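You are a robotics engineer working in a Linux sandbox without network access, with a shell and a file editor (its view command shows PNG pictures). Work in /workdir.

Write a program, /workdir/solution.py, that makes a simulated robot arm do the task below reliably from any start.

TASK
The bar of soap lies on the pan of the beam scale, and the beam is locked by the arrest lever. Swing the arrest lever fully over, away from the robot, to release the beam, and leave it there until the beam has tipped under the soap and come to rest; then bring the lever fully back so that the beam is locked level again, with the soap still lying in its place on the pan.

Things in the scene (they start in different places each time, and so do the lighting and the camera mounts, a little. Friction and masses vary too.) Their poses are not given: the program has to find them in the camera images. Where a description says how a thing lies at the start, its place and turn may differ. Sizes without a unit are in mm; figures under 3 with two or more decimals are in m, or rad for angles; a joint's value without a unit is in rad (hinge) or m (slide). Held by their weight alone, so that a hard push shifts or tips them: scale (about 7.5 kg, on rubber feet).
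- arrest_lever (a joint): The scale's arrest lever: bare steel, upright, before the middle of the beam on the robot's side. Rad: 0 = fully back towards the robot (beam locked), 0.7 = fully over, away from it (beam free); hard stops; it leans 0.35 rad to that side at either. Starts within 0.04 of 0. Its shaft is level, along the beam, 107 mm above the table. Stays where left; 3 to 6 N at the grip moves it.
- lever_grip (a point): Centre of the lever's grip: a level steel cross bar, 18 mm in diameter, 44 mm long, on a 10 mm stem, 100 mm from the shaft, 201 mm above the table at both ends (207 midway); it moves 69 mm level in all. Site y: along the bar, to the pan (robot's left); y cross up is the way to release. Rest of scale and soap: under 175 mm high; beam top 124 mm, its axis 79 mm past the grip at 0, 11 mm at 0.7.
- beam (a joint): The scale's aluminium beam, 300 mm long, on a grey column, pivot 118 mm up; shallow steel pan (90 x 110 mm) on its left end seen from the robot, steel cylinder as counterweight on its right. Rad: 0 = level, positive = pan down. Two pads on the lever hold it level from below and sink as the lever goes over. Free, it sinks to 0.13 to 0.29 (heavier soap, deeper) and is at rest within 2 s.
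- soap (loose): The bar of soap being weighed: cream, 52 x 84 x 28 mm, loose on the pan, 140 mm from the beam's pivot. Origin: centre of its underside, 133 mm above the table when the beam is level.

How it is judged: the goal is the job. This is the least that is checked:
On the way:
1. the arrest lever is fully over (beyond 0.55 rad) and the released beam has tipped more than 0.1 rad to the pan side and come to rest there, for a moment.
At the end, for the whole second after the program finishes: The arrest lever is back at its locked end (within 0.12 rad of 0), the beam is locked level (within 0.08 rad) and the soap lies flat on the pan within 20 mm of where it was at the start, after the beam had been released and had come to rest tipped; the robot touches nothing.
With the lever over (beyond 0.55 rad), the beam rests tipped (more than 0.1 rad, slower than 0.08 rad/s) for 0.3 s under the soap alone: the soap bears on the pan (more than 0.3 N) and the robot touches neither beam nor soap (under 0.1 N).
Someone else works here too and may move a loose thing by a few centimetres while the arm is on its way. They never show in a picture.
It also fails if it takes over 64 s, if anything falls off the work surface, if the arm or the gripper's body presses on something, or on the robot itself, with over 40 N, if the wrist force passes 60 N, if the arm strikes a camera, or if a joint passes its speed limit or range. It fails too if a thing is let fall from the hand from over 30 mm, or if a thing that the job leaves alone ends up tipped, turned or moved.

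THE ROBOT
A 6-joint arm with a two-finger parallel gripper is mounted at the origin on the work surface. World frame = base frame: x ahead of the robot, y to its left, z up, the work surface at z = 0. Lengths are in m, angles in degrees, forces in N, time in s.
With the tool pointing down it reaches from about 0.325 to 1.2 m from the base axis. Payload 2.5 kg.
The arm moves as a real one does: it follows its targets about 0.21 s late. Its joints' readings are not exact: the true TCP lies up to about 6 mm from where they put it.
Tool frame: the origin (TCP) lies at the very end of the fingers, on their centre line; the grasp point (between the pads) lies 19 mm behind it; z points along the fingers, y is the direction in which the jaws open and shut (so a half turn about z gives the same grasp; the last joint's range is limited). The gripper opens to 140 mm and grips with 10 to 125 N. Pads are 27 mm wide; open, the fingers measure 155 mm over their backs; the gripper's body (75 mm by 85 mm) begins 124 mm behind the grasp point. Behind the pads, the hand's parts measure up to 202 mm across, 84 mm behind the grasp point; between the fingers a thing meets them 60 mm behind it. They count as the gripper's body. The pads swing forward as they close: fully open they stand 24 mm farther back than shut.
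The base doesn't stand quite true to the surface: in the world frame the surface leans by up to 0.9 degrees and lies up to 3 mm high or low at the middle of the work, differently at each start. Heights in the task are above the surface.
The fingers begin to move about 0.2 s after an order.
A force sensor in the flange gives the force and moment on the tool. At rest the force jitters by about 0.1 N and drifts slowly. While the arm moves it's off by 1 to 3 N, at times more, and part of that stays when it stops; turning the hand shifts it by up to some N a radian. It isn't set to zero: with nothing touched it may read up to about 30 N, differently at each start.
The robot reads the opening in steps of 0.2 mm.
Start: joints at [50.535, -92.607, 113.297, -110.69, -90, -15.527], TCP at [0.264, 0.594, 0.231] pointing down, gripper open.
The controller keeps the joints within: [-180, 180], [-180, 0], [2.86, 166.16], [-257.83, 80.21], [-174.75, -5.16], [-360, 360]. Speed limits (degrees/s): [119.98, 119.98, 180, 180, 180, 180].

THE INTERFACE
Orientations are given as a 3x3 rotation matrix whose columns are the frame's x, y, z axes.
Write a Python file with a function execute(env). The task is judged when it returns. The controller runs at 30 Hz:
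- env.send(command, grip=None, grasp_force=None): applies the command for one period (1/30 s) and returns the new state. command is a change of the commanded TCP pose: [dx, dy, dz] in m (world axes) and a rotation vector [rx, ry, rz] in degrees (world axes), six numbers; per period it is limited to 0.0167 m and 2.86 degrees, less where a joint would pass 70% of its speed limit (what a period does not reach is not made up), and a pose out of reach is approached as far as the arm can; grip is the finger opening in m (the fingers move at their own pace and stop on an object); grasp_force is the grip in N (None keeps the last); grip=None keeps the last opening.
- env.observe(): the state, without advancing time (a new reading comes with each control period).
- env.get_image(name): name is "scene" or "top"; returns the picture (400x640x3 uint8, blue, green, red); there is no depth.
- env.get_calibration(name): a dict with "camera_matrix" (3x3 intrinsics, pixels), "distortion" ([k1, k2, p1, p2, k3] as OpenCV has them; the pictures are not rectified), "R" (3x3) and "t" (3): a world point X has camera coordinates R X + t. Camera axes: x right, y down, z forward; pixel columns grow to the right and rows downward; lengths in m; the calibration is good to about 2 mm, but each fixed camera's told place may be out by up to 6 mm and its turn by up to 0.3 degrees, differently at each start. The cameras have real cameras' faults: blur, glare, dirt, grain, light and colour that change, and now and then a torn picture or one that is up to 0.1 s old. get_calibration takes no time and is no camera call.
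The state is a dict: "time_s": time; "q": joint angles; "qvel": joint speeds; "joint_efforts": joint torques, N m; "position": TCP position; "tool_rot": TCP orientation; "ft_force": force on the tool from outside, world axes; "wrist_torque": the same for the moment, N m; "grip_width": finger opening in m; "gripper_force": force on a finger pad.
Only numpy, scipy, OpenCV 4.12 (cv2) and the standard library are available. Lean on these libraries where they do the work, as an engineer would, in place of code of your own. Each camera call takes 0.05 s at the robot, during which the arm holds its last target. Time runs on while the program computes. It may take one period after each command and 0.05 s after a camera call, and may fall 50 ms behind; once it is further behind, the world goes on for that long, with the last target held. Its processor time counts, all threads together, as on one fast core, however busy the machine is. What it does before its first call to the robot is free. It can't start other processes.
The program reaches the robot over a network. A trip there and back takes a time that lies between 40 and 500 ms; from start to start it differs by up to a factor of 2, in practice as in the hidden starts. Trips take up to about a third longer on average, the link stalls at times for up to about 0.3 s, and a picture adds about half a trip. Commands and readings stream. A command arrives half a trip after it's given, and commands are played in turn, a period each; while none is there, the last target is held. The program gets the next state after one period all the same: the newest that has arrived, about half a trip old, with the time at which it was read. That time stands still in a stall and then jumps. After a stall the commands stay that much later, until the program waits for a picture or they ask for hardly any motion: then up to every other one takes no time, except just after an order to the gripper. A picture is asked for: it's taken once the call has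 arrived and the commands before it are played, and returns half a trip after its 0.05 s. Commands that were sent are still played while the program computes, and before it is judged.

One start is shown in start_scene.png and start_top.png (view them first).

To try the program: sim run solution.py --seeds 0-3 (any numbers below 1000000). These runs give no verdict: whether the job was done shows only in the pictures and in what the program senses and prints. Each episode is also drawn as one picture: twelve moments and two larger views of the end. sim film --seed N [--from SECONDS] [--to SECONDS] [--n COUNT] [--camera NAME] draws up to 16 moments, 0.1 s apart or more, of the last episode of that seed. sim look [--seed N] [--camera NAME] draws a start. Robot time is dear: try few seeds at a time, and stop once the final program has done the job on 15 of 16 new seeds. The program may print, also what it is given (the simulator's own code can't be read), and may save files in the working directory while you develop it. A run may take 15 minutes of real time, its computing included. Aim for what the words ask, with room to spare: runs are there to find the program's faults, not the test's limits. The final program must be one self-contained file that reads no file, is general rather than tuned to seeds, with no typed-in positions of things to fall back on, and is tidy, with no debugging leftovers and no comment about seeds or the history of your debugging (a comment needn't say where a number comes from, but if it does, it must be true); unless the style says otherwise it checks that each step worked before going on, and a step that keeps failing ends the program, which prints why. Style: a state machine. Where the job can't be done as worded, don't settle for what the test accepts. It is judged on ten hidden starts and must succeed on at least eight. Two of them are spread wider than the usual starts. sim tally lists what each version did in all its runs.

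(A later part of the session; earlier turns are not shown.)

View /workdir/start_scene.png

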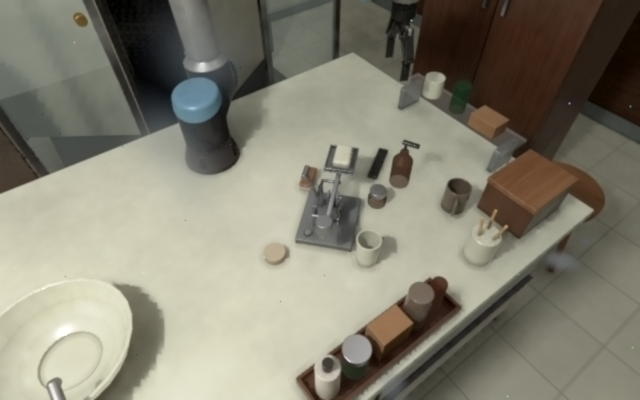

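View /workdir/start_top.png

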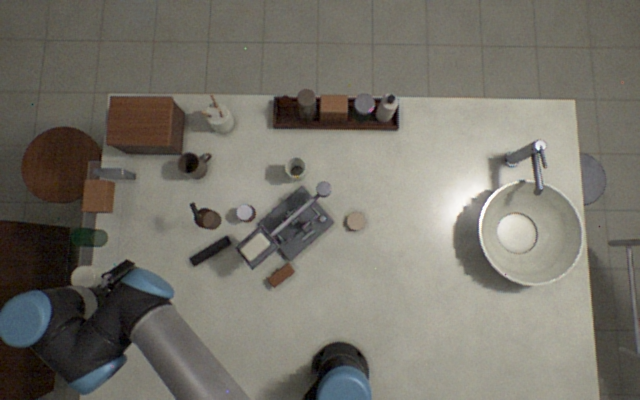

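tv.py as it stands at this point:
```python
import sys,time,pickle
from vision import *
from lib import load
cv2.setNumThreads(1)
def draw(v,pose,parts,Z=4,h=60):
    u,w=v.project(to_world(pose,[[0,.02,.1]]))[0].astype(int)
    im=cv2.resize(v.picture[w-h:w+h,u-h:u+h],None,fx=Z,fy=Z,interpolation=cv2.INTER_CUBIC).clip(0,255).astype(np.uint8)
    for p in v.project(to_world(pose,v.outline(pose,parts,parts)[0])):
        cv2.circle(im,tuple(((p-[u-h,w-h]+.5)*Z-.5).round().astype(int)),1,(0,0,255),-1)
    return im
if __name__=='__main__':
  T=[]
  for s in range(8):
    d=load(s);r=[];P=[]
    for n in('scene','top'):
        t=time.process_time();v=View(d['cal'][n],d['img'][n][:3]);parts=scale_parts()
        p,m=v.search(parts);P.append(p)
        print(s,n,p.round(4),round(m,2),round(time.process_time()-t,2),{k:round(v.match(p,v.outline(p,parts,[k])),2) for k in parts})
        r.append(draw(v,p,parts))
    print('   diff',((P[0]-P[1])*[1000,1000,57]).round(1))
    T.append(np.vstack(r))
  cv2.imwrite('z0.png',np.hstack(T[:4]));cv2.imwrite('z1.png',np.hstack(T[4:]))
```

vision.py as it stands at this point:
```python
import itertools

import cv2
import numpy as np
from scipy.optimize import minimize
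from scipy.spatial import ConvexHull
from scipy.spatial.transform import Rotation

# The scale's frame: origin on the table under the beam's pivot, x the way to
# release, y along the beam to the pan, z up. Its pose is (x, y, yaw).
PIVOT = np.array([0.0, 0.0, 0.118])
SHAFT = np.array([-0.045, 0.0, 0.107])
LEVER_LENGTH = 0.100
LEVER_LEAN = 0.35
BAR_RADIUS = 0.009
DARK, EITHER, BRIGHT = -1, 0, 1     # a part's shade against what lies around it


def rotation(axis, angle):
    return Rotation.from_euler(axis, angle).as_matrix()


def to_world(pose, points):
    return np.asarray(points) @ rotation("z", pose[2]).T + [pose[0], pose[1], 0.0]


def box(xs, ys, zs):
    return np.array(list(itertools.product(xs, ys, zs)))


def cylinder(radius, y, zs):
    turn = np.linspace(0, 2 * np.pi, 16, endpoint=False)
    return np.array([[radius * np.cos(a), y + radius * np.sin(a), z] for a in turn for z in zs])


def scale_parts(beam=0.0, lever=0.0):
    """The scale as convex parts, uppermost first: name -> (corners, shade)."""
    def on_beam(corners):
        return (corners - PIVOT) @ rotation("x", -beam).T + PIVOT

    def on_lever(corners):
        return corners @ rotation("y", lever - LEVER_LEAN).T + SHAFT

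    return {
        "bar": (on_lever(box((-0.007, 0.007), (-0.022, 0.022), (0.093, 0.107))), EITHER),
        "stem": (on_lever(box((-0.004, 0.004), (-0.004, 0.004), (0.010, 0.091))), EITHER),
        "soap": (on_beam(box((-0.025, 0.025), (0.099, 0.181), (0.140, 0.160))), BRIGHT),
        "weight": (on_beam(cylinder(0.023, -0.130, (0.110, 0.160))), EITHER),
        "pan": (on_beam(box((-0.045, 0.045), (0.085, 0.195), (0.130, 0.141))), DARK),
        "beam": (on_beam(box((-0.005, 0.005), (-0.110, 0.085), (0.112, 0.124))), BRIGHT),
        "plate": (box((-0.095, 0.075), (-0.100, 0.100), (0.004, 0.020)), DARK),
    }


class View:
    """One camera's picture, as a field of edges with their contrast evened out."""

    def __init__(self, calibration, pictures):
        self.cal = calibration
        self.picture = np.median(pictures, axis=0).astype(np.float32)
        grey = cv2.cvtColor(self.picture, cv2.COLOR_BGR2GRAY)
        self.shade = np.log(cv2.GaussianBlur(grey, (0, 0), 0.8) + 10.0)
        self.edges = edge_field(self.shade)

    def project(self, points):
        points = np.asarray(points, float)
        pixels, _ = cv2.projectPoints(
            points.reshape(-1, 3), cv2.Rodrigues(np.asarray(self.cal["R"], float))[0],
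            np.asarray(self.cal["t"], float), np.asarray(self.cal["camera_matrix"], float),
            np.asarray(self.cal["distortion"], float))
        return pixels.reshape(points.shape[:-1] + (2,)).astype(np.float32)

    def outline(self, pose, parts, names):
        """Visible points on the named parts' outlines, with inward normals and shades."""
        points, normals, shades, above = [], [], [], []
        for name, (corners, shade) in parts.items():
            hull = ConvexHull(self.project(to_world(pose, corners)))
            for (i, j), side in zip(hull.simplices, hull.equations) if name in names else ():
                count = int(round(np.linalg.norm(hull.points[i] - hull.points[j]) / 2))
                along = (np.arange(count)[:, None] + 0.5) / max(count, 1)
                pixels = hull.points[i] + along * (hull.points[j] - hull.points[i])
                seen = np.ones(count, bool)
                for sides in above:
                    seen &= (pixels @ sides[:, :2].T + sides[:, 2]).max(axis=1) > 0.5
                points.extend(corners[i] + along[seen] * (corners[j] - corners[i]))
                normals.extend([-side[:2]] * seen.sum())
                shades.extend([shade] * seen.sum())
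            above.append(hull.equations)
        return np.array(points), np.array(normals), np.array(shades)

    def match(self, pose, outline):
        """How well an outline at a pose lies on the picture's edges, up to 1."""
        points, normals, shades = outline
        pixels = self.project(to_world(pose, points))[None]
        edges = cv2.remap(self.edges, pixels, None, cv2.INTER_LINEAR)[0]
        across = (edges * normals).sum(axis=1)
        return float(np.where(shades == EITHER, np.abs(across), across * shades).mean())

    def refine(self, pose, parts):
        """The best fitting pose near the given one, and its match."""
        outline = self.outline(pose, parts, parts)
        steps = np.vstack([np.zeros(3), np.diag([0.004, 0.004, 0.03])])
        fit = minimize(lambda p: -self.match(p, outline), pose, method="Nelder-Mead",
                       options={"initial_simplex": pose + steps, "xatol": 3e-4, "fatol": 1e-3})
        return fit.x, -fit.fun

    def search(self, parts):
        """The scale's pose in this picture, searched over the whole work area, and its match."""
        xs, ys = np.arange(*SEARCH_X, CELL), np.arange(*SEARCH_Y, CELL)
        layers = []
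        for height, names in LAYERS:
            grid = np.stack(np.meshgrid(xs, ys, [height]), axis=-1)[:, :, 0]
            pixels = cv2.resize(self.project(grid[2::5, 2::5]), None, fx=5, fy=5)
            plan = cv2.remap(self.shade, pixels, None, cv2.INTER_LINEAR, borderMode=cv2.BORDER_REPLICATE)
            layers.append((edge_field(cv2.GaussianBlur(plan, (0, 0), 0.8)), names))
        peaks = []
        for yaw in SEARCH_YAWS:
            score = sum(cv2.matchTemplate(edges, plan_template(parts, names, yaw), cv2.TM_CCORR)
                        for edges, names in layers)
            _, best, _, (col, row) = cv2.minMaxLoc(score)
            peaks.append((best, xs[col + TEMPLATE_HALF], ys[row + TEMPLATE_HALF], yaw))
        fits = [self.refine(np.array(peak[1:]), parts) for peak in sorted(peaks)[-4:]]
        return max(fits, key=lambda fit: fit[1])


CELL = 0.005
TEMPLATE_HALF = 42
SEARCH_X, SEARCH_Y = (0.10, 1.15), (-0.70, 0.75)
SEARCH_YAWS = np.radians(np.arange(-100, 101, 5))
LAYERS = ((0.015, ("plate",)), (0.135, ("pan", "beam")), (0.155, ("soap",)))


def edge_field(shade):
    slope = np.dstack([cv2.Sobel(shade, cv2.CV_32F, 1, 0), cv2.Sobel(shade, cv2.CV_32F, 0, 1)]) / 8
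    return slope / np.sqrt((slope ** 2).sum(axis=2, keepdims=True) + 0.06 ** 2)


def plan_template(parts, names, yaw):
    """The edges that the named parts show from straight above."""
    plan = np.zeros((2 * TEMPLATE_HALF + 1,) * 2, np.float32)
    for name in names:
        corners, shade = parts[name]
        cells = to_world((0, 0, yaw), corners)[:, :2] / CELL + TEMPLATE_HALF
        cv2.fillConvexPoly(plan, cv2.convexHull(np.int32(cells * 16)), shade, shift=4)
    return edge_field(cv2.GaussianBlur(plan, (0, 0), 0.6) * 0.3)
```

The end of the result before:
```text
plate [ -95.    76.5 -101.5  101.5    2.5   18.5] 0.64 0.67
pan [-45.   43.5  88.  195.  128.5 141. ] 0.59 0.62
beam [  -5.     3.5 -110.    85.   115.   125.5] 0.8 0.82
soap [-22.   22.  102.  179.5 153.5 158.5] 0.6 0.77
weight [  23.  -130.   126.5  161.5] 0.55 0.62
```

```bash
cd /workdir; cat > exp.py <<'E'
exec(open('/workdir/vision.py').read())
import pickle,hashlib
def execute(env):
    log=[];imgs={}
    cal={n:env.get_calibration(n) for n in('scene','top')}
    S={'s':env.observe()}; S['p']=S['s']['position'].copy(); S['R']=Rotation.from_matrix(S['s']['tool_rot']);S['tag']=''
    def step(dp=np.zeros(3),dr=np.zeros(3),**k):
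        S['s']=env.send(np.r_[dp,np.degrees(dr)],**k);S['p']=S['p']+dp;S['R']=Rotation.from_rotvec(dr)*S['R'];log.append((S['tag'],S['p'],S['s']))
    def move(p,R,T,**k):
        n=int(T*30);u=np.linspace(0,1,n+1);w=np.diff(u*u*(3-2*u));dp=p-S['p'];dr=(R*S['R'].inv()).as_rotvec()
        for a in w: step(dp*a,dr*a,**k)
    def wait(T):
        for i in range(int(T*30)):step()
    def pic(k):
        imgs[k]={n:[env.get_image(n)] for n in cal}
    pic('start')
    pose,m=View(cal['top'],imgs['start']['top']).search(scale_parts())
    print(pose,m)
    ax=rotation('z',pose[2])[:,0];g=to_world(pose,[-.0793,0,.181])
    R=Rotation.from_matrix(np.column_stack([np.cross(ax,[0,0,-1]),ax,[0,0,-1]]))
    move(S['p']+[0,0,.07],S['R'],.8,grip=.06,grasp_force=40)
    move(g+[0,0,.1],R,3);wait(.5);pic('hover')
    move(g,R,2);wait(.8);pic('down')
    for sg,tag in((1,'over'),(-1,'back')):
        S['tag']=tag
        f0=np.mean([l[2]['ft_force'] for l in log[-6:]],0)
        move(g+ax*(.075 if sg>0 else -.006),R,3.2)
        for i in range(260):
            step(ax*sg*.004/30)
            if (S['s']['ft_force']-f0)@ax*-sg>10:break
        wait(1);move(S['p']-ax*sg*.008,R,.5);wait(1.5);pic(tag)
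    S['tag']='end';move(g,R,.6);move(g+[0,0,.1],R,1);wait(.5);pic('end')
    pickle.dump(dict(log=log,imgs=imgs,cal=cal,pose=pose,g=g,ax=ax),open('exp_%s.pkl'%hashlib.md5(np.array(cal['top']['t']).tobytes()).hexdigest()[:6],'wb'))
E
sed -i 's/box((-0.025, 0.025), (0.099, 0.181), (0.140, 0.160))/box((-0.023, 0.023), (0.101, 0.179), (0.154, 0.159))/; s/(0.110, 0.160))), EITHER/(0.126, 0.161))), EITHER/' vision.py
(cat vision.py; tail -n +2 exp.py) > exp_full.py; sim run exp_full.py --seeds 1-2
```

```text
seed 1: ran (36.81 s, 0.49 s of it while the program computed)
  peaks (forces smoothed over 0.04 s; joint_speed as a share of its limit): {'wrist_N': 29.49, 'joint_speed': 0.29}
  printed:
    [0.49618682 0.23582255 0.54092198] 0.7488456862625242
seed 2: ran (38.71 s, 0.72 s of it while the program computed)
  peaks (forces smoothed over 0.04 s; joint_speed as a share of its limit): {'wrist_N': 32.88, 'joint_speed': 0.37}
  printed:
    [ 0.58836306 -0.0896172  -0.36795045] 0.7665646342628956
seed 1 drawn, picture: /workdir/pics/film_10_1.png
seed 2 drawn, picture: /workdir/pics/film_10_2.png
2 run
```

```bash
cd /workdir; python3 -c "import matplotlib" ; cat > pl.py <<'E'
import pickle,sys,numpy as np
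for f in sys.argv[1:]:
    d=pickle.load(open(f,'rb'));ax=d['ax'];g=d['g'];ay=np.cross([0,0,1],ax)
    L=d['log'];i0=[l[0] for l in L].index('over');f0=L[i0][2]['ft_force'];pf=0
    print(f)
    for i in range(i0-10,len(L)):
        t,p,s=L[i];F=s['ft_force']-f0
        if i%9==0 or abs(F@ax-pf)>2:
            pf=F@ax
            print(f"{t:5}{s['time_s']:6.2f} cmd{(p-g)@ax*1e3:7.1f} pos{(s['position']-g)@ax*1e3:7.1f} z{(s['position']-g)[2]*1e3:5.1f} F{F@ax:6.1f}{F@ay:6.1f}{F[2]:6.1f} w{s['grip_width']*1e3:6.1f} gf{s['gripper_force']:5.1f}")
E
python3 pl.py exp_88227e.pkl exp_a0f4c4.pkl
```

View /workdir/pics/film_10_2.png

```text
exp_88227e.pkl
       8.86 cmd   -0.0 pos   -0.0 z  0.1 F  -0.3  -0.2  -0.2 w  60.0 gf  0.0
over   9.97 cmd    0.4 pos    0.0 z  0.0 F  -0.2  -0.2  -0.2 w  60.0 gf  0.0
over  10.28 cmd    3.8 pos    0.1 z  0.0 F  -0.2  -0.4  -0.5 w  60.0 gf  0.0
over  10.55 cmd   10.0 pos    1.7 z  0.0 F   0.3  -0.3  -0.5 w  60.0 gf  0.0
over  10.88 cmd   18.4 pos    7.0 z  0.0 F   0.7  -1.2  -0.6 w  60.0 gf  0.0
over  11.18 cmd   28.2 pos   14.2 z  0.0 F  -0.2  -0.7  -0.1 w  60.0 gf  0.0
over  11.38 cmd   35.2 pos   20.0 z -0.0 F  -7.5  -0.4   7.4 w  60.0 gf  4.0
over  11.47 cmd   38.7 pos   22.8 z  0.1 F  -6.1  -1.0   6.0 w  60.0 gf  3.2
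over  11.75 cmd   49.0 pos   32.4 z  0.1 F  -5.2  -0.2   4.5 w  60.0 gf  2.8
over  12.07 cmd   58.6 pos   43.8 z  0.1 F  -4.6  -0.9   4.1 w  60.0 gf  2.4
over  12.37 cmd   66.6 pos   53.5 z  0.1 F  -5.0  -0.7   3.5 w  60.0 gf  2.2
over  12.68 cmd   72.3 pos   62.8 z  0.1 F  -4.2  -0.7   4.3 w  60.0 gf  2.0
over  12.97 cmd   74.9 pos   69.2 z -0.1 F  -3.7  -1.9   0.7 w  60.0 gf  2.0
over  13.28 cmd   75.9 pos   73.3 z -0.4 F  -4.2  -2.7  -2.3 w  60.0 gf  2.2
over  13.56 cmd   77.1 pos   74.7 z -0.5 F  -4.4  -2.7  -2.4 w  60.0 gf  2.3
over  13.84 cmd   78.3 pos   75.8 z -0.5 F  -4.9  -2.2  -3.8 w  60.0 gf  2.3
over  14.18 cmd   79.5 pos   77.0 z -0.6 F  -5.2  -2.1  -3.9 w  60.0 gf  2.3
over  14.46 cmd   80.7 pos   78.1 z -0.7 F  -5.8  -1.4  -4.5 w  60.0 gf  2.3
over  14.77 cmd   81.9 pos   79.3 z -0.7 F  -5.5  -1.4  -4.2 w  60.0 gf  2.2
over  15.06 cmd   83.1 pos   80.5 z -0.7 F  -5.7  -1.4  -4.5 w  60.0 gf  2.2
over  15.38 cmd   84.3 pos   81.8 z -0.7 F  -6.0  -1.7  -4.2 w  60.0 gf  2.2
over  15.68 cmd   85.5 pos   82.9 z -0.7 F  -6.2  -1.2  -4.0 w  60.0 gf  2.2
over  15.97 cmd   86.7 pos   84.0 z -0.7 F  -6.6  -0.4  -4.3 w  60.0 gf  2.2
over  16.27 cmd   87.9 pos   85.2 z -0.7 F  -6.4  -0.5  -3.9 w  60.0 gf  2.2
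over  16.57 cmd   89.1 pos   86.4 z -0.7 F  -6.2  -0.7  -3.7 w  60.0 gf  2.2
over  16.68 cmd   89.5 pos   86.7 z -0.8 F  -8.4  -0.5  -3.5 w  60.0 gf  3.0
over  16.84 cmd   90.1 pos   87.2 z -0.9 F -10.8  -0.9  -2.9 w  60.0 gf  4.3
over  16.87 cmd   90.1 pos   87.2 z -0.9 F -10.8  -1.0  -2.7 w  60.0 gf  4.5
over  16.97 cmd   90.1 pos   87.5 z -1.0 F -12.8  -1.2  -2.1 w  60.0 gf  5.3
over  17.11 cmd   90.1 pos   87.9 z -1.1 F -15.1  -1.3  -1.2 w  60.0 gf  6.5
over  17.17 cmd   90.1 pos   88.0 z -1.2 F -16.0  -1.2  -0.9 w  60.0 gf  7.0
over  17.48 cmd   90.1 pos   88.3 z -1.2 F -17.2  -0.9  -0.3 w  60.0 gf  7.9
over  17.77 cmd   90.1 pos   88.3 z -1.2 F -17.3  -1.1  -0.3 w  60.0 gf  8.0
over  18.07 cmd   85.7 pos   88.3 z -1.2 F -17.2  -1.1  -0.1 w  60.0 gf  8.0
over  18.25 cmd   82.2 pos   88.0 z -1.2 F -13.7  -2.0  -1.4 w  60.0 gf  6.2
over  18.32 cmd   82.1 pos   87.6 z -1.0 F  -9.9  -1.8  -3.3 w  60.0 gf  4.0
over  18.38 cmd   82.1 pos   87.0 z -0.9 F  -6.6  -1.4  -3.2 w  60.0 gf  2.4
over  18.41 cmd   82.1 pos   86.6 z -0.8 F  -4.2  -1.2  -2.4 w  60.0 gf  1.6
over  18.47 cmd   82.1 pos   86.0 z -0.4 F  -1.4  -0.6  -0.7 w  60.0 gf  0.4
over  18.68 cmd   82.1 pos   83.1 z -0.0 F   0.4  -1.2  -0.9 w  60.0 gf  0.0
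over  18.98 cmd   82.1 pos   82.1 z  0.0 F   0.2  -1.4  -0.7 w  60.0 gf  0.0
over  19.27 cmd   82.1 pos   82.1 z  0.0 F  -0.1  -1.6  -0.8 w  60.0 gf  0.0
over  19.57 cmd   82.1 pos   82.1 z -0.0 F   0.4  -1.5  -0.8 w  60.0 gf  0.0
back  20.65 cmd   82.0 pos   82.1 z -0.0 F   0.1  -1.5  -1.0 w  60.0 gf  0.0
back  20.95 cmd   78.9 pos   82.0 z  0.0 F  -0.1  -1.8  -0.9 w  60.0 gf  0.0
back  21.25 cmd   72.2 pos   80.6 z  0.0 F   0.6  -1.3  -1.2 w  60.0 gf  0.0
back  21.54 cmd   62.8 pos   75.8 z  0.0 F   1.0  -0.5  -0.5 w  60.0 gf  0.0
back  21.85 cmd   51.6 pos   67.5 z -0.0 F   0.5  -0.3  -0.1 w  60.0 gf  0.0
back  22.15 cmd   39.4 pos   57.2 z  0.0 F   0.6  -0.4  -0.6 w  60.0 gf  0.0
back  22.44 cmd   27.1 pos   45.8 z  0.0 F   0.4  -0.9  -0.3 w  60.0 gf  0.0
back  22.48 cmd   25.8 pos   44.7 z  0.2 F   5.5   0.2   3.6 w  60.0 gf  2.2
back  22.74 cmd   15.6 pos   34.2 z  0.7 F   4.3  -1.2   3.0 w  60.0 gf  1.9
back  23.05 cmd    5.8 pos   21.8 z  0.5 F   3.4   0.5   2.0 w  60.0 gf  1.5
back  23.34 cmd   -1.6 pos   11.2 z  0.4 F   2.0  -0.1   1.7 w  60.0 gf  1.2
back  23.65 cmd   -5.6 pos    2.3 z  0.4 F   2.6  -0.1   2.1 w  60.0 gf  1.2
back  23.94 cmd   -6.7 pos   -3.3 z  0.3 F   3.6  -0.5   0.5 w  60.0 gf  1.2
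back  24.25 cmd   -7.9 pos   -5.8 z  0.2 F   2.6  -0.4   0.5 w  60.0 gf  1.2
back  24.55 cmd   -9.1 pos   -7.0 z  0.2 F   3.2  -0.6  -1.2 w  60.0 gf  1.3
back  24.85 cmd  -10.3 pos   -8.3 z  0.1 F   3.2  -1.4  -1.4 w  60.0 gf  1.3
back  25.15 cmd  -11.5 pos   -9.6 z  0.0 F   3.6  -1.4  -2.6 w  60.0 gf  1.4
back  25.45 cmd  -12.7 pos  -10.8 z -0.1 F   3.7  -1.4  -3.6 w  60.0 gf  1.5
back  25.74 cmd  -13.9 pos  -12.0 z -0.1 F   4.0  -1.3  -3.7 w  60.0 gf  1.5
back  26.02 cmd  -15.1 pos  -13.1 z -0.1 F   4.1  -0.9  -3.8 w  60.0 gf  1.5
back  26.35 cmd  -16.3 pos  -14.3 z -0.0 F   4.4  -1.0  -3.7 w  60.0 gf  1.5
back  26.64 cmd  -17.5 pos  -15.5 z  0.0 F   4.2  -0.8  -3.4 w  60.0 gf  1.5
back  26.94 cmd  -18.7 pos  -16.7 z  0.0 F   3.9  -0.7  -3.4 w  60.0 gf  1.5
back  27.24 cmd  -19.9 pos  -17.6 z  0.0 F   4.4  -0.8  -3.4 w  60.0 gf  1.5
back  27.54 cmd  -21.1 pos  -18.7 z  0.0 F   4.7  -0.8  -3.6 w  60.0 gf  1.5
back  27.85 cmd  -22.3 pos  -19.9 z  0.1 F   4.6  -0.1  -2.9 w  60.0 gf  1.6
back  28.14 cmd  -23.5 pos  -21.1 z  0.1 F   5.0  -0.9  -3.0 w  60.0 gf  1.6
back  28.44 cmd  -24.7 pos  -22.3 z  0.1 F   5.1  -1.5  -3.1 w  60.0 gf  1.7
back  28.59 cmd  -25.2 pos  -22.7 z  0.1 F   8.1  -1.2  -4.9 w  60.0 gf  2.8
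back  28.74 cmd  -25.9 pos  -23.2 z  0.2 F  11.1  -0.7  -6.6 w  60.0 gf  4.0
back  28.85 cmd  -25.9 pos  -23.5 z  0.2 F  13.6  -1.0  -8.6 w  60.0 gf  4.9
back  28.95 cmd  -25.9 pos  -23.8 z  0.2 F  16.5  -0.9 -10.3 w  60.0 gf  5.8
back  29.05 cmd  -25.9 pos  -24.1 z  0.2 F  19.6  -1.2 -12.1 w  60.0 gf  6.9
back  29.12 cmd  -25.9 pos  -24.3 z  0.2 F  22.1  -1.1 -13.8 w  60.0 gf  7.9
back  29.24 cmd  -25.9 pos  -24.5 z  0.3 F  24.6  -0.9 -15.1 w  60.0 gf  9.6
back  29.34 cmd  -25.9 pos  -24.6 z  0.3 F  25.1  -1.3 -15.9 w  60.0 gf 10.2
back  29.62 cmd  -25.9 pos  -24.7 z  0.3 F  26.0  -1.3 -16.1 w  60.0 gf 10.5
back  29.93 cmd  -23.1 pos  -24.7 z  0.3 F  26.0  -1.3 -16.3 w  60.0 gf 10.5
back  30.18 cmd  -18.3 pos  -24.5 z  0.3 F  22.0  -0.4 -13.6 w  60.0 gf  8.7
back  30.22 cmd  -18.0 pos  -24.3 z  0.2 F  19.2   0.1 -10.9 w  60.0 gf  7.1
back  30.24 cmd  -17.9 pos  -24.1 z  0.2 F  16.7   0.4  -9.2 w  60.0 gf  5.9
back  30.27 cmd  -17.9 pos  -23.8 z  0.2 F  13.7   0.0  -7.8 w  60.0 gf  4.9
back  30.32 cmd  -17.9 pos  -23.3 z  0.2 F   9.1   0.5  -5.3 w  60.0 gf  3.5
back  30.35 cmd  -17.9 pos  -22.9 z  0.2 F   6.4  -0.0  -3.1 w  60.0 gf  2.3
back  30.38 cmd  -17.9 pos  -22.4 z  0.1 F   3.6   0.3  -1.3 w  60.0 gf  1.2
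back  30.45 cmd  -17.9 pos  -21.4 z  0.0 F   1.5  -0.2  -0.9 w  60.0 gf  0.0
back  30.54 cmd  -17.9 pos  -19.8 z  0.0 F   0.6  -0.5  -0.7 w  60.0 gf  0.0
back  30.84 cmd  -17.9 pos  -18.0 z -0.0 F   0.7  -0.3  -0.8 w  60.0 gf  0.0
back  31.13 cmd  -17.9 pos  -17.9 z -0.0 F   0.5  -0.3  -0.5 w  60.0 gf  0.0
back  31.45 cmd  -17.9 pos  -17.9 z  0.0 F   0.1  -0.4  -0.7 w  60.0 gf  0.0
back  31.75 cmd  -17.9 pos  -17.9 z  0.0 F   0.3  -0.5  -0.8 w  60.0 gf  0.0
end   32.83 cmd   -8.9 pos  -17.9 z -0.0 F   0.1  -0.2  -0.7 w  60.0 gf  0.0
end   33.14 cmd    0.0 pos  -13.4 z  0.0 F  -0.7  -0.5  -1.1 w  60.0 gf  0.0
end   33.44 cmd    0.0 pos   -3.0 z  0.0 F   0.0  -0.2  -0.9 w  60.0 gf  0.0
end   33.73 cmd    0.0 pos   -0.3 z  8.2 F  -0.0  -0.3  -1.2 w  60.0 gf  0.0
end   34.04 cmd    0.0 pos    0.2 z 44.6 F  -0.6  -0.7  -1.8 w  60.0 gf  0.0
end   34.33 cmd    0.0 pos    0.3 z 82.1 F  -0.5  -0.9   0.0 w  60.0 gf  0.0
end   34.63 cmd    0.0 pos    0.1 z 98.7 F   0.2  -0.2   0.6 w  60.0 gf  0.0
exp_a0f4c4.pkl
       9.36 cmd    0.0 pos   -0.0 z  0.2 F   0.4   0.3  -0.1 w  60.0 gf  0.0
over  10.71 cmd    0.4 pos    0.0 z  0.0 F   0.2   0.2  -0.2 w  60.0 gf  0.0
over  11.00 cmd    3.8 pos    0.0 z  0.0 F   0.0   0.2   0.0 w  60.0 gf  0.0
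over  11.29 cmd   10.0 pos    1.3 z  0.0 F  -0.2   0.7   0.7 w  60.0 gf  0.0
over  11.60 cmd   18.4 pos    5.8 z  0.0 F  -0.6   0.8  -0.6 w  60.0 gf  0.0
over  11.91 cmd   28.2 pos   13.0 z  0.0 F  -4.4   0.6   2.3 w  60.0 gf  2.3
over  11.93 cmd   29.4 pos   13.5 z -0.0 F  -6.6   0.6   6.8 w  60.0 gf  3.3
over  12.18 cmd   38.7 pos   20.7 z  0.1 F  -5.6   1.2   4.5 w  60.0 gf  2.8
over  12.48 cmd   49.0 pos   30.2 z  0.1 F  -4.8   0.1   3.9 w  60.0 gf  2.5
over  12.81 cmd   58.6 pos   41.5 z  0.1 F  -5.0   0.2   4.6 w  60.0 gf  2.2
over  13.10 cmd   66.6 pos   51.3 z  0.0 F  -3.9   0.4   4.0 w  60.0 gf  2.1
over  13.40 cmd   72.3 pos   60.5 z -0.0 F  -3.9  -0.7   2.2 w  60.0 gf  2.0
over  13.70 cmd   74.9 pos   67.5 z -0.5 F  -4.0  -0.6  -3.9 w  60.0 gf  2.2
over  14.01 cmd   75.9 pos   72.2 z -0.8 F  -5.6  -0.4  -5.1 w  60.0 gf  2.3
over  14.29 cmd   77.1 pos   74.2 z -0.7 F  -5.4   0.5  -4.5 w  60.0 gf  2.2
over  14.60 cmd   78.3 pos   75.5 z -0.7 F  -5.5   1.1  -3.6 w  60.0 gf  2.1
over  14.91 cmd   79.5 pos   76.6 z -0.7 F  -5.7   0.7  -3.7 w  60.0 gf  2.1
over  15.21 cmd   80.7 pos   77.8 z -0.7 F  -6.3   0.9  -3.5 w  60.0 gf  2.1
over  15.49 cmd   81.9 pos   79.0 z -0.7 F  -6.0   1.1  -2.3 w  60.0 gf  2.1
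over  15.79 cmd   83.1 pos   80.0 z -0.8 F  -8.4   0.6  -2.5 w  60.0 gf  3.1
over  15.93 cmd   83.5 pos   80.4 z -0.9 F -10.7   1.0  -1.7 w  60.0 gf  4.2
over  16.07 cmd   83.5 pos   80.7 z -1.0 F -12.7   0.6  -0.7 w  60.0 gf  5.3
over  16.11 cmd   83.5 pos   80.8 z -1.1 F -13.5   0.3  -0.3 w  60.0 gf  5.6
over  16.31 cmd   83.5 pos   81.4 z -1.2 F -15.9   0.3   1.2 w  60.0 gf  7.3
over  16.41 cmd   83.5 pos   81.5 z -1.2 F -16.9   0.2   1.3 w  60.0 gf  7.8
over  16.68 cmd   83.5 pos   81.6 z -1.2 F -17.7   0.0   1.4 w  60.0 gf  8.2
over  16.97 cmd   82.7 pos   81.6 z -1.3 F -17.5   0.0   1.6 w  60.0 gf  8.2
over  17.31 cmd   76.4 pos   81.6 z -1.2 F -17.0   0.2   1.2 w  60.0 gf  7.9
over  17.38 cmd   75.6 pos   81.5 z -1.2 F -14.5   0.3  -0.7 w  60.0 gf  6.5
over  17.44 cmd   75.5 pos   81.1 z -1.1 F -10.8  -0.2  -3.1 w  60.0 gf  4.7
over  17.50 cmd   75.5 pos   80.6 z -1.0 F  -7.4  -0.0  -3.6 w  60.0 gf  3.3
over  17.56 cmd   75.5 pos   80.0 z -0.8 F  -4.5   0.3  -2.8 w  60.0 gf  1.8
over  17.59 cmd   75.5 pos   79.7 z -0.7 F  -2.1   0.5  -2.1 w  60.0 gf  1.1
over  17.68 cmd   75.5 pos   78.7 z -0.2 F   0.3   0.6  -0.4 w  60.0 gf  0.0
over  17.89 cmd   75.5 pos   76.1 z  0.0 F  -0.3   0.7  -0.6 w  60.0 gf  0.0
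over  18.18 cmd   75.5 pos   75.6 z  0.0 F   0.2   0.7  -0.1 w  60.0 gf  0.0
over  18.49 cmd   75.5 pos   75.5 z -0.0 F   0.1   0.6   0.2 w  60.0 gf  0.0
over  18.80 cmd   75.5 pos   75.5 z  0.0 F   0.3   0.8   0.1 w  60.0 gf  0.0
back  20.14 cmd   74.6 pos   75.5 z  0.0 F   0.3   1.1   0.0 w  60.0 gf  0.0
back  20.44 cmd   70.2 pos   75.5 z  0.0 F   0.2   0.9   0.2 w  60.0 gf  0.0
back  20.73 cmd   62.8 pos   73.6 z  0.0 F   0.5   0.8  -0.6 w  60.0 gf  0.0
back  21.06 cmd   53.3 pos   67.8 z  0.0 F   0.1   1.9  -0.6 w  60.0 gf  0.0
back  21.35 cmd   42.4 pos   59.9 z  0.0 F   0.5   0.7  -0.3 w  60.0 gf  0.0
back  21.66 cmd   30.9 pos   49.6 z  0.0 F   0.4   0.6   0.4 w  60.0 gf  0.0
back  21.95 cmd   19.8 pos   38.8 z  0.0 F   1.2   0.2  -0.4 w  60.0 gf  0.0
back  22.01 cmd   17.4 pos   36.8 z  0.1 F   5.2   0.2   2.9 w  60.0 gf  2.0
back  22.26 cmd    9.7 pos   28.3 z  0.7 F   4.3   0.1   3.5 w  60.0 gf  1.9
back  22.56 cmd    1.5 pos   17.5 z  0.6 F   3.5   0.1   2.2 w  60.0 gf  1.5
back  22.86 cmd   -4.0 pos    7.9 z  0.5 F   2.9   1.0   2.3 w  60.0 gf  1.4
back  23.15 cmd   -6.0 pos    0.6 z  0.5 F   2.7  -0.1   3.1 w  60.0 gf  1.4
back  23.44 cmd   -7.2 pos   -4.0 z  0.5 F   2.5   0.1   2.8 w  60.0 gf  1.3
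back  23.75 cmd   -8.4 pos   -5.9 z  0.5 F   2.8   0.7   3.0 w  60.0 gf  1.3
back  24.05 cmd   -9.6 pos   -7.1 z  0.5 F   2.8   1.0   3.0 w  60.0 gf  1.3
back  24.36 cmd  -10.8 pos   -8.3 z  0.4 F   3.2   1.0   2.7 w  60.0 gf  1.3
back  24.65 cmd  -12.0 pos   -9.5 z  0.4 F   3.4   0.4   2.5 w  60.0 gf  1.3
back  24.95 cmd  -13.2 pos  -10.7 z  0.4 F   3.5   0.8   2.1 w  60.0 gf  1.3
back  25.25 cmd  -14.4 pos  -11.9 z  0.3 F   3.1   0.9   0.2 w  60.0 gf  1.3
back  25.55 cmd  -15.6 pos  -13.0 z  0.3 F   2.5   0.5   0.5 w  60.0 gf  1.3
back  25.86 cmd  -16.8 pos  -14.2 z  0.2 F   3.3   0.8  -0.6 w  60.0 gf  1.4
back  26.16 cmd  -18.0 pos  -15.5 z  0.1 F   3.6   0.6  -1.2 w  60.0 gf  1.4
back  26.46 cmd  -19.2 pos  -16.8 z  0.0 F   3.4   0.5  -2.9 w  60.0 gf  1.5
back  26.76 cmd  -20.4 pos  -18.1 z -0.1 F   3.8  -0.3  -3.8 w  60.0 gf  1.6
back  27.05 cmd  -21.6 pos  -19.3 z -0.1 F   3.6   0.0  -3.6 w  60.0 gf  1.6
back  27.35 cmd  -22.8 pos  -20.4 z -0.1 F   3.2   0.4  -4.1 w  60.0 gf  1.7
back  27.62 cmd  -24.0 pos  -21.5 z -0.1 F   3.5   0.2  -3.6 w  60.0 gf  1.7
back  27.95 cmd  -25.2 pos  -22.8 z -0.1 F   3.5   0.8  -3.6 w  60.0 gf  1.7
back  28.25 cmd  -26.4 pos  -24.0 z -0.1 F   4.3   0.5  -4.0 w  60.0 gf  1.8
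back  28.53 cmd  -27.6 pos  -25.2 z -0.1 F   4.7   0.6  -4.1 w  60.0 gf  1.9
back  28.84 cmd  -28.8 pos  -26.4 z -0.1 F   5.1   0.6  -3.1 w  60.0 gf  1.9
back  29.15 cmd  -30.0 pos  -27.6 z -0.0 F   4.9   0.5  -3.4 w  60.0 gf  1.9
back  29.46 cmd  -31.2 pos  -28.8 z -0.0 F   4.2   0.4  -3.6 w  60.0 gf  1.9
back  29.76 cmd  -32.4 pos  -30.0 z -0.0 F   4.0   0.3  -3.9 w  60.0 gf  1.9
back  30.06 cmd  -33.6 pos  -31.2 z -0.0 F   4.4   0.1  -4.0 w  60.0 gf  2.1
back  30.12 cmd  -33.9 pos  -31.4 z -0.0 F   6.9   0.1  -5.9 w  60.0 gf  3.1
back  30.23 cmd  -34.3 pos  -31.7 z -0.0 F   9.7   0.9  -8.1 w  60.0 gf  4.6
back  30.29 cmd  -34.4 pos  -31.9 z -0.0 F  12.0   0.8 -10.0 w  60.0 gf  5.7
back  30.33 cmd  -34.4 pos  -32.0 z  0.0 F  13.3   0.5 -10.6 w  60.0 gf  6.3
back  30.39 cmd  -34.4 pos  -32.2 z -0.0 F  15.4   1.3 -12.3 w  60.0 gf  7.3
back  30.49 cmd  -34.4 pos  -32.4 z  0.0 F  18.7   0.6 -15.4 w  60.0 gf  8.9
back  30.56 cmd  -34.4 pos  -32.6 z -0.0 F  21.1   0.9 -17.3 w  60.0 gf 10.0
back  30.63 cmd  -34.4 pos  -32.8 z -0.0 F  23.0   0.7 -19.3 w  60.0 gf 11.2
back  30.88 cmd  -34.4 pos  -33.4 z -0.0 F  25.0   1.2 -20.4 w  60.0 gf 11.7
back  30.93 cmd  -34.4 pos  -33.5 z -0.0 F  25.1   1.0 -20.5 w  60.0 gf 11.9
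back  31.25 cmd  -34.4 pos  -33.5 z -0.0 F  25.8   1.0 -20.9 w  60.0 gf 12.1
back  31.56 cmd  -29.2 pos  -33.5 z -0.0 F  25.7   1.2 -20.7 w  60.0 gf 12.2
back  31.73 cmd  -26.5 pos  -33.4 z -0.0 F  23.1   1.2 -19.1 w  60.0 gf 11.1
back  31.78 cmd  -26.4 pos  -33.1 z -0.1 F  18.5   1.2 -15.9 w  60.0 gf  8.8
back  31.81 cmd  -26.4 pos  -33.0 z -0.1 F  16.1   1.4 -13.7 w  60.0 gf  7.5
back  31.84 cmd  -26.4 pos  -32.7 z -0.1 F  12.0   1.6 -11.1 w  60.0 gf  5.7
back  31.87 cmd  -26.4 pos  -32.4 z -0.1 F   8.7   1.8  -8.2 w  60.0 gf  4.2
back  31.90 cmd  -26.4 pos  -32.0 z -0.1 F   3.8   1.2  -3.3 w  60.0 gf  1.8
back  31.93 cmd  -26.4 pos  -31.5 z -0.1 F   0.4   0.7  -0.7 w  60.0 gf  0.2
back  32.16 cmd  -26.4 pos  -27.7 z  0.0 F   0.1   1.0  -0.5 w  60.0 gf  0.0
back  32.45 cmd  -26.4 pos  -26.5 z  0.0 F  -0.4   0.7  -0.3 w  60.0 gf  0.0
back  32.74 cmd  -26.4 pos  -26.4 z  0.0 F  -0.8   0.4  -0.4 w  60.0 gf  0.0
back  33.06 cmd  -26.4 pos  -26.4 z  0.0 F  -0.5   0.2  -0.1 w  60.0 gf  0.0
end   34.33 cmd  -24.4 pos  -26.4 z -0.0 F  -0.5   0.5  -0.4 w  60.0 gf  0.0
end   34.62 cmd   -6.8 pos  -26.3 z -0.0 F  -0.9   0.5  -0.4 w  60.0 gf  0.0
end   34.91 cmd    0.0 pos  -21.4 z -0.0 F  -0.4   0.1  -1.0 w  60.0 gf  0.0
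end   35.22 cmd    0.0 pos   -5.7 z  0.0 F   1.1   0.4   0.1 w  60.0 gf  0.0
end   35.46 cmd    0.0 pos   -0.8 z  3.9 F  -1.1   1.2  -1.4 w  60.0 gf  0.0
end   35.51 cmd    0.0 pos   -0.6 z  6.8 F  -0.3   0.7  -1.7 w  60.0 gf  0.0
end   35.82 cmd    0.0 pos    0.2 z 41.1 F   0.7   0.9  -0.4 w  60.0 gf  0.0
end   36.10 cmd    0.0 pos    0.3 z 79.3 F  -0.7   1.2  -0.4 w  60.0 gf  0.0
Traceback (most recent call last):
  File "<string>", line 1, in <module>
    import matplotlib
ModuleNotFoundError: No module named 'matplotlib'
```

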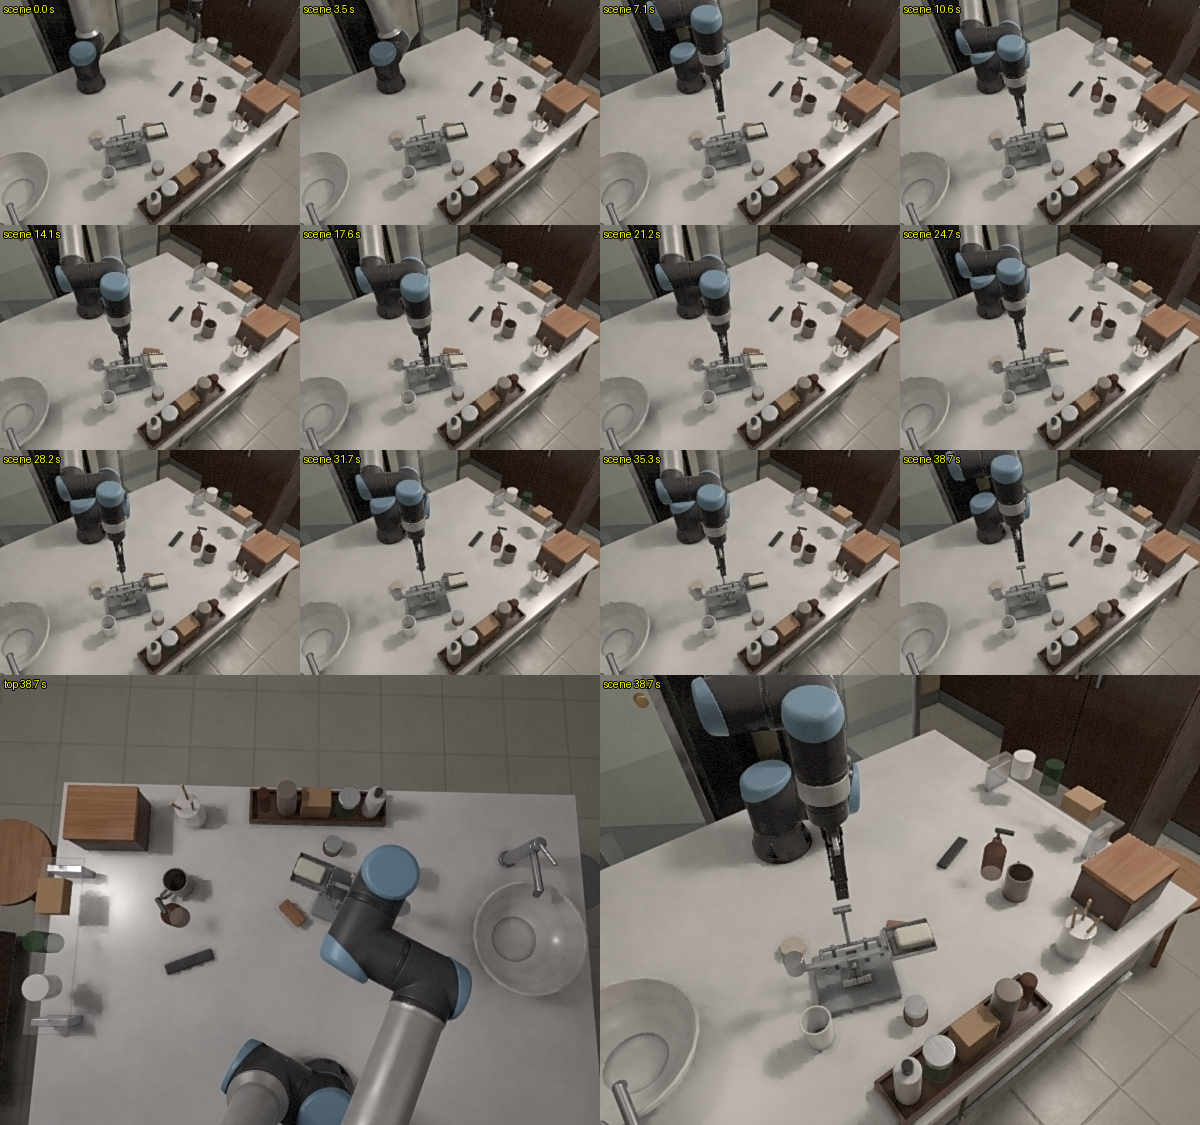

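```bash
cd /workdir; cat > tb.py <<'E'
from tv import *
T=[]
for f in('exp_88227e.pkl','exp_a0f4c4.pkl'):
    d=pickle.load(open(f,'rb'));r=[]
    v=View(d['cal']['scene'],d['imgs']['start']['scene'])
    p=max((v.refine(d['pose']+[a,b,0],scale_parts()) for a in(-.005,.005) for b in (-.005,.005)),key=lambda f:f[1])[0]
    for k in('start','hover','over','end'):
        v=View(d['cal']['scene'],d['imgs'][k]['scene'])
        A=np.arange(-.06,.37,.02);t=time.process_time()
        sc=[v.match(p,v.outline(p,scale_parts(a),('soap','pan','weight','beam'))) for a in A]
        a=A[np.argmax(sc)];print(k,round(a,2),np.round(sc,2),time.process_time()-t)
        L=np.arange(-.1,.8,.04);sl=[v.match(p,v.outline(p,scale_parts(a,l),('bar','stem'))) for l in L];l=L[np.argmax(sl)]
        print('   lever',round(l,2),np.round(sl,2), v.refine(p,scale_parts(a,l))[0]-p)
        r.append(draw(v,p,scale_parts(a,l),h=60))
    T.append(np.hstack(r))
cv2.imwrite('z.png',np.vstack(T))
E
python3 tb.py
```

View /workdir/z.png

```text
start 0.0 [0.64 0.67 0.7  0.73 0.72 0.66 0.6  0.55 0.49 0.45 0.38 0.31 0.27 0.25
 0.23 0.19 0.19 0.19 0.18 0.17 0.13 0.1 ] 0.06610176499999998
   lever 0.5 [0.4  0.41 0.47 0.5  0.42 0.4  0.45 0.43 0.31 0.4  0.47 0.5  0.46 0.49
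 0.49 0.52 0.45 0.4  0.38 0.39 0.4  0.39 0.37] [-0.0001516   0.00017774 -0.00076122]
hover 0.0 [0.6  0.64 0.7  0.74 0.73 0.68 0.62 0.57 0.51 0.45 0.38 0.32 0.29 0.26
 0.23 0.2  0.2  0.2  0.19 0.19 0.15 0.1 ] 0.08442398699999987
   lever 0.5 [0.39 0.42 0.46 0.46 0.42 0.39 0.45 0.44 0.32 0.4  0.45 0.47 0.44 0.46
 0.46 0.52 0.46 0.4  0.36 0.36 0.38 0.37 0.35] [ 0.00034131  0.00018433 -0.00656151]
over 0.2 [0.19 0.19 0.18 0.18 0.18 0.18 0.2  0.22 0.27 0.31 0.37 0.41 0.44 0.46
 0.45 0.41 0.35 0.31 0.27 0.23 0.19 0.18] 0.06037251899999996
   lever 0.7 [0.28 0.3  0.29 0.29 0.29 0.34 0.38 0.4  0.43 0.45 0.53 0.55 0.53 0.59
 0.54 0.6  0.59 0.6  0.54 0.6  0.66 0.58 0.52] [ 0.00052418 -0.00052411  0.01062707]
end 0.0 [0.61 0.65 0.71 0.74 0.72 0.67 0.61 0.55 0.49 0.43 0.36 0.31 0.28 0.26
 0.24 0.21 0.21 0.21 0.2  0.19 0.15 0.1 ] 0.10031005000000004
   lever 0.5 [0.4  0.43 0.45 0.46 0.43 0.4  0.44 0.43 0.33 0.4  0.45 0.47 0.43 0.46
 0.47 0.52 0.46 0.4  0.38 0.36 0.38 0.39 0.36] [ 0.0001404   0.00026537 -0.00537986]
start 0.0 [0.52 0.59 0.66 0.69 0.68 0.62 0.53 0.45 0.38 0.32 0.27 0.24 0.2  0.14
 0.09 0.06 0.04 0.03 0.03 0.03 0.01 0.  ] 0.09779997899999993
   lever 0.02 [0.69 0.78 0.85 0.87 0.84 0.74 0.63 0.61 0.6  0.54 0.55 0.52 0.41 0.35
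 0.34 0.34 0.31 0.28 0.29 0.26 0.23 0.22 0.25] [ 3.89184768e-05 -1.66657507e-04  4.74027073e-04]
hover 0.0 [0.52 0.59 0.66 0.69 0.67 0.61 0.53 0.45 0.37 0.31 0.26 0.23 0.19 0.14
 0.09 0.05 0.03 0.03 0.03 0.03 0.02 0.01] 0.09752749500000002
   lever 0.02 [0.68 0.78 0.85 0.88 0.84 0.74 0.62 0.61 0.59 0.54 0.55 0.52 0.41 0.36
 0.34 0.34 0.31 0.29 0.29 0.26 0.22 0.22 0.26] [ 0.00025211 -0.00030253  0.0023774 ]
over 0.28 [0.02 0.05 0.09 0.13 0.17 0.21 0.23 0.24 0.24 0.22 0.19 0.15 0.13 0.18
 0.29 0.43 0.5  0.52 0.46 0.4  0.31 0.23] 0.0971942170000002
   lever -0.1 [0.52 0.52 0.52 0.51 0.5  0.47 0.45 0.44 0.42 0.43 0.45 0.47 0.42 0.4
 0.41 0.45 0.47 0.42 0.43 0.46 0.49 0.5  0.46] [ 0.00039467 -0.0014362   0.01444835]
end -0.02 [ 0.47  0.55  0.59  0.59  0.54  0.45  0.38  0.31  0.26  0.23  0.21  0.19
  0.16  0.12  0.08  0.05  0.03  0.02  0.01  0.   -0.01 -0.01] 0.10695875399999988
   lever -0.02 [0.76 0.84 0.87 0.86 0.78 0.65 0.6  0.61 0.53 0.55 0.54 0.48 0.38 0.36
 0.34 0.35 0.31 0.29 0.29 0.26 0.22 0.22 0.27] [ 7.83266759e-05  6.38332670e-04 -2.13719784e-03]
```

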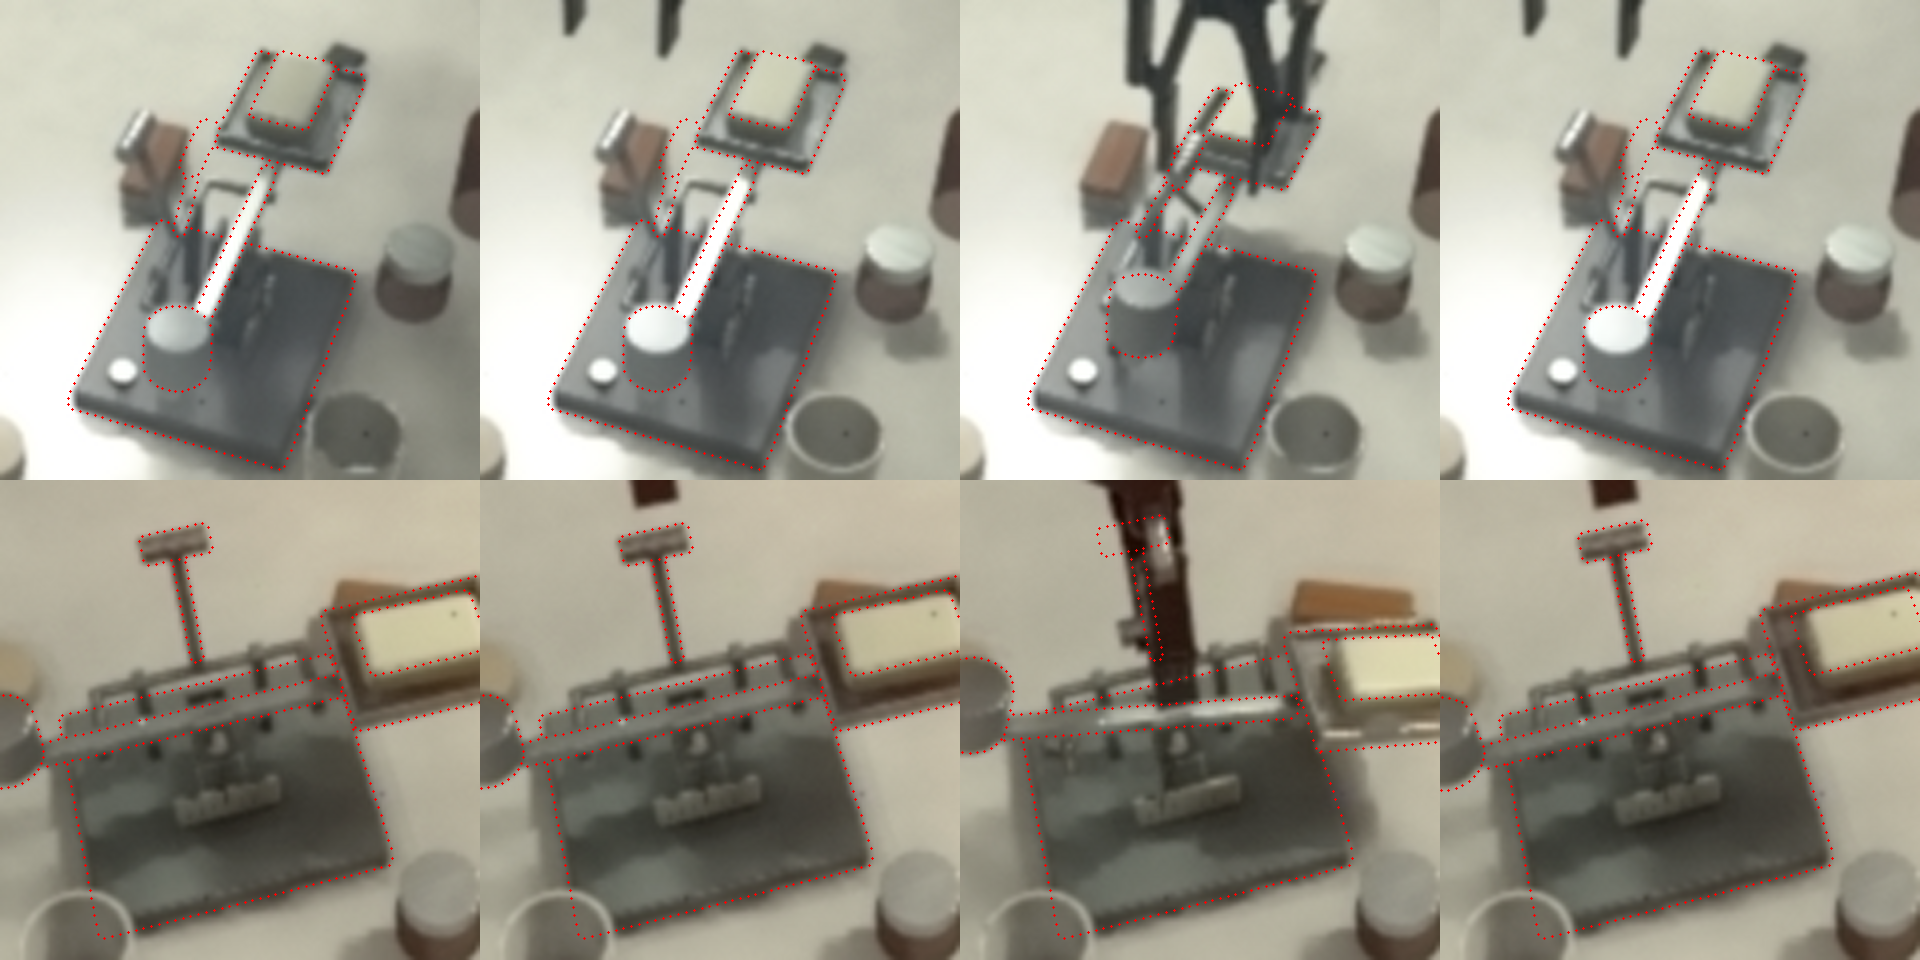

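```bash
cd /workdir; cat > ts.py <<'E'
from tv import *
def soap(v,p,a):
    P=scale_parts(a);o=v.outline(p,P,['soap']);best=[]
    for dx in np.arange(-.02,.0201,.001):
        for dy in np.arange(-.02,.0201,.001):
            best.append((v.match(p,(o[0]+rotation('x',-a)@[dx,dy,0],o[1],o[2])),dx*1e3,dy*1e3))
    return np.round(max(best),2)
for f,a in(('exp_88227e.pkl',.2),('exp_a0f4c4.pkl',.275)):
    d=pickle.load(open(f,'rb'));r=[]
    v=View(d['cal']['scene'],d['imgs']['start']['scene'])
    p=max((v.refine(d['pose']+[a,b,0],scale_parts()) for a in(-.005,.005) for b in (-.005,.005)),key=lambda f:f[1])[0]
    for k in d['imgs']:
        print(k,soap(View(d['cal']['scene'],d['imgs'][k]['scene']),p,a*(k=='over')),soap(View(d['cal']['top'],d['imgs'][k]['top']),d['pose'],a*(k=='over')))
E
python3 ts.py; sim film --seed 2 --from 11.5 --to 22 --n 16 --camera scene
```

```text
start [ 0.59 -2.    4.  ] [ 0.9 -2.   0. ]
hover [0.73 0.   2.  ] [ 0.44 -2.    2.  ]
down [0.72 0.   2.  ] [ 0.71 -1.    3.  ]
over [ 0.3 -3.  -1. ] [ 0.34 -2.   -1.  ]
back [ 0.72 -1.    3.  ] [ 0.84 -2.    2.  ]
end [ 0.72 -1.    3.  ] [ 0.45 -2.    2.  ]
start [0.91 1.   0.  ] [0.92 0.   2.  ]
hover [0.91 2.   1.  ] [0.92 0.   3.  ]
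down [0.91 2.   1.  ] [0.92 0.   3.  ]
over [ 0.8  0.  10. ] [0.82 3.   8.  ]
back [0.84 0.   7.  ] [0.89 0.   9.  ]
end [0.83 0.   7.  ] [0.89 0.   9.  ]
picture: /workdir/pics/part_0_2.png
```

View /workdir/pics/part_0_2.png

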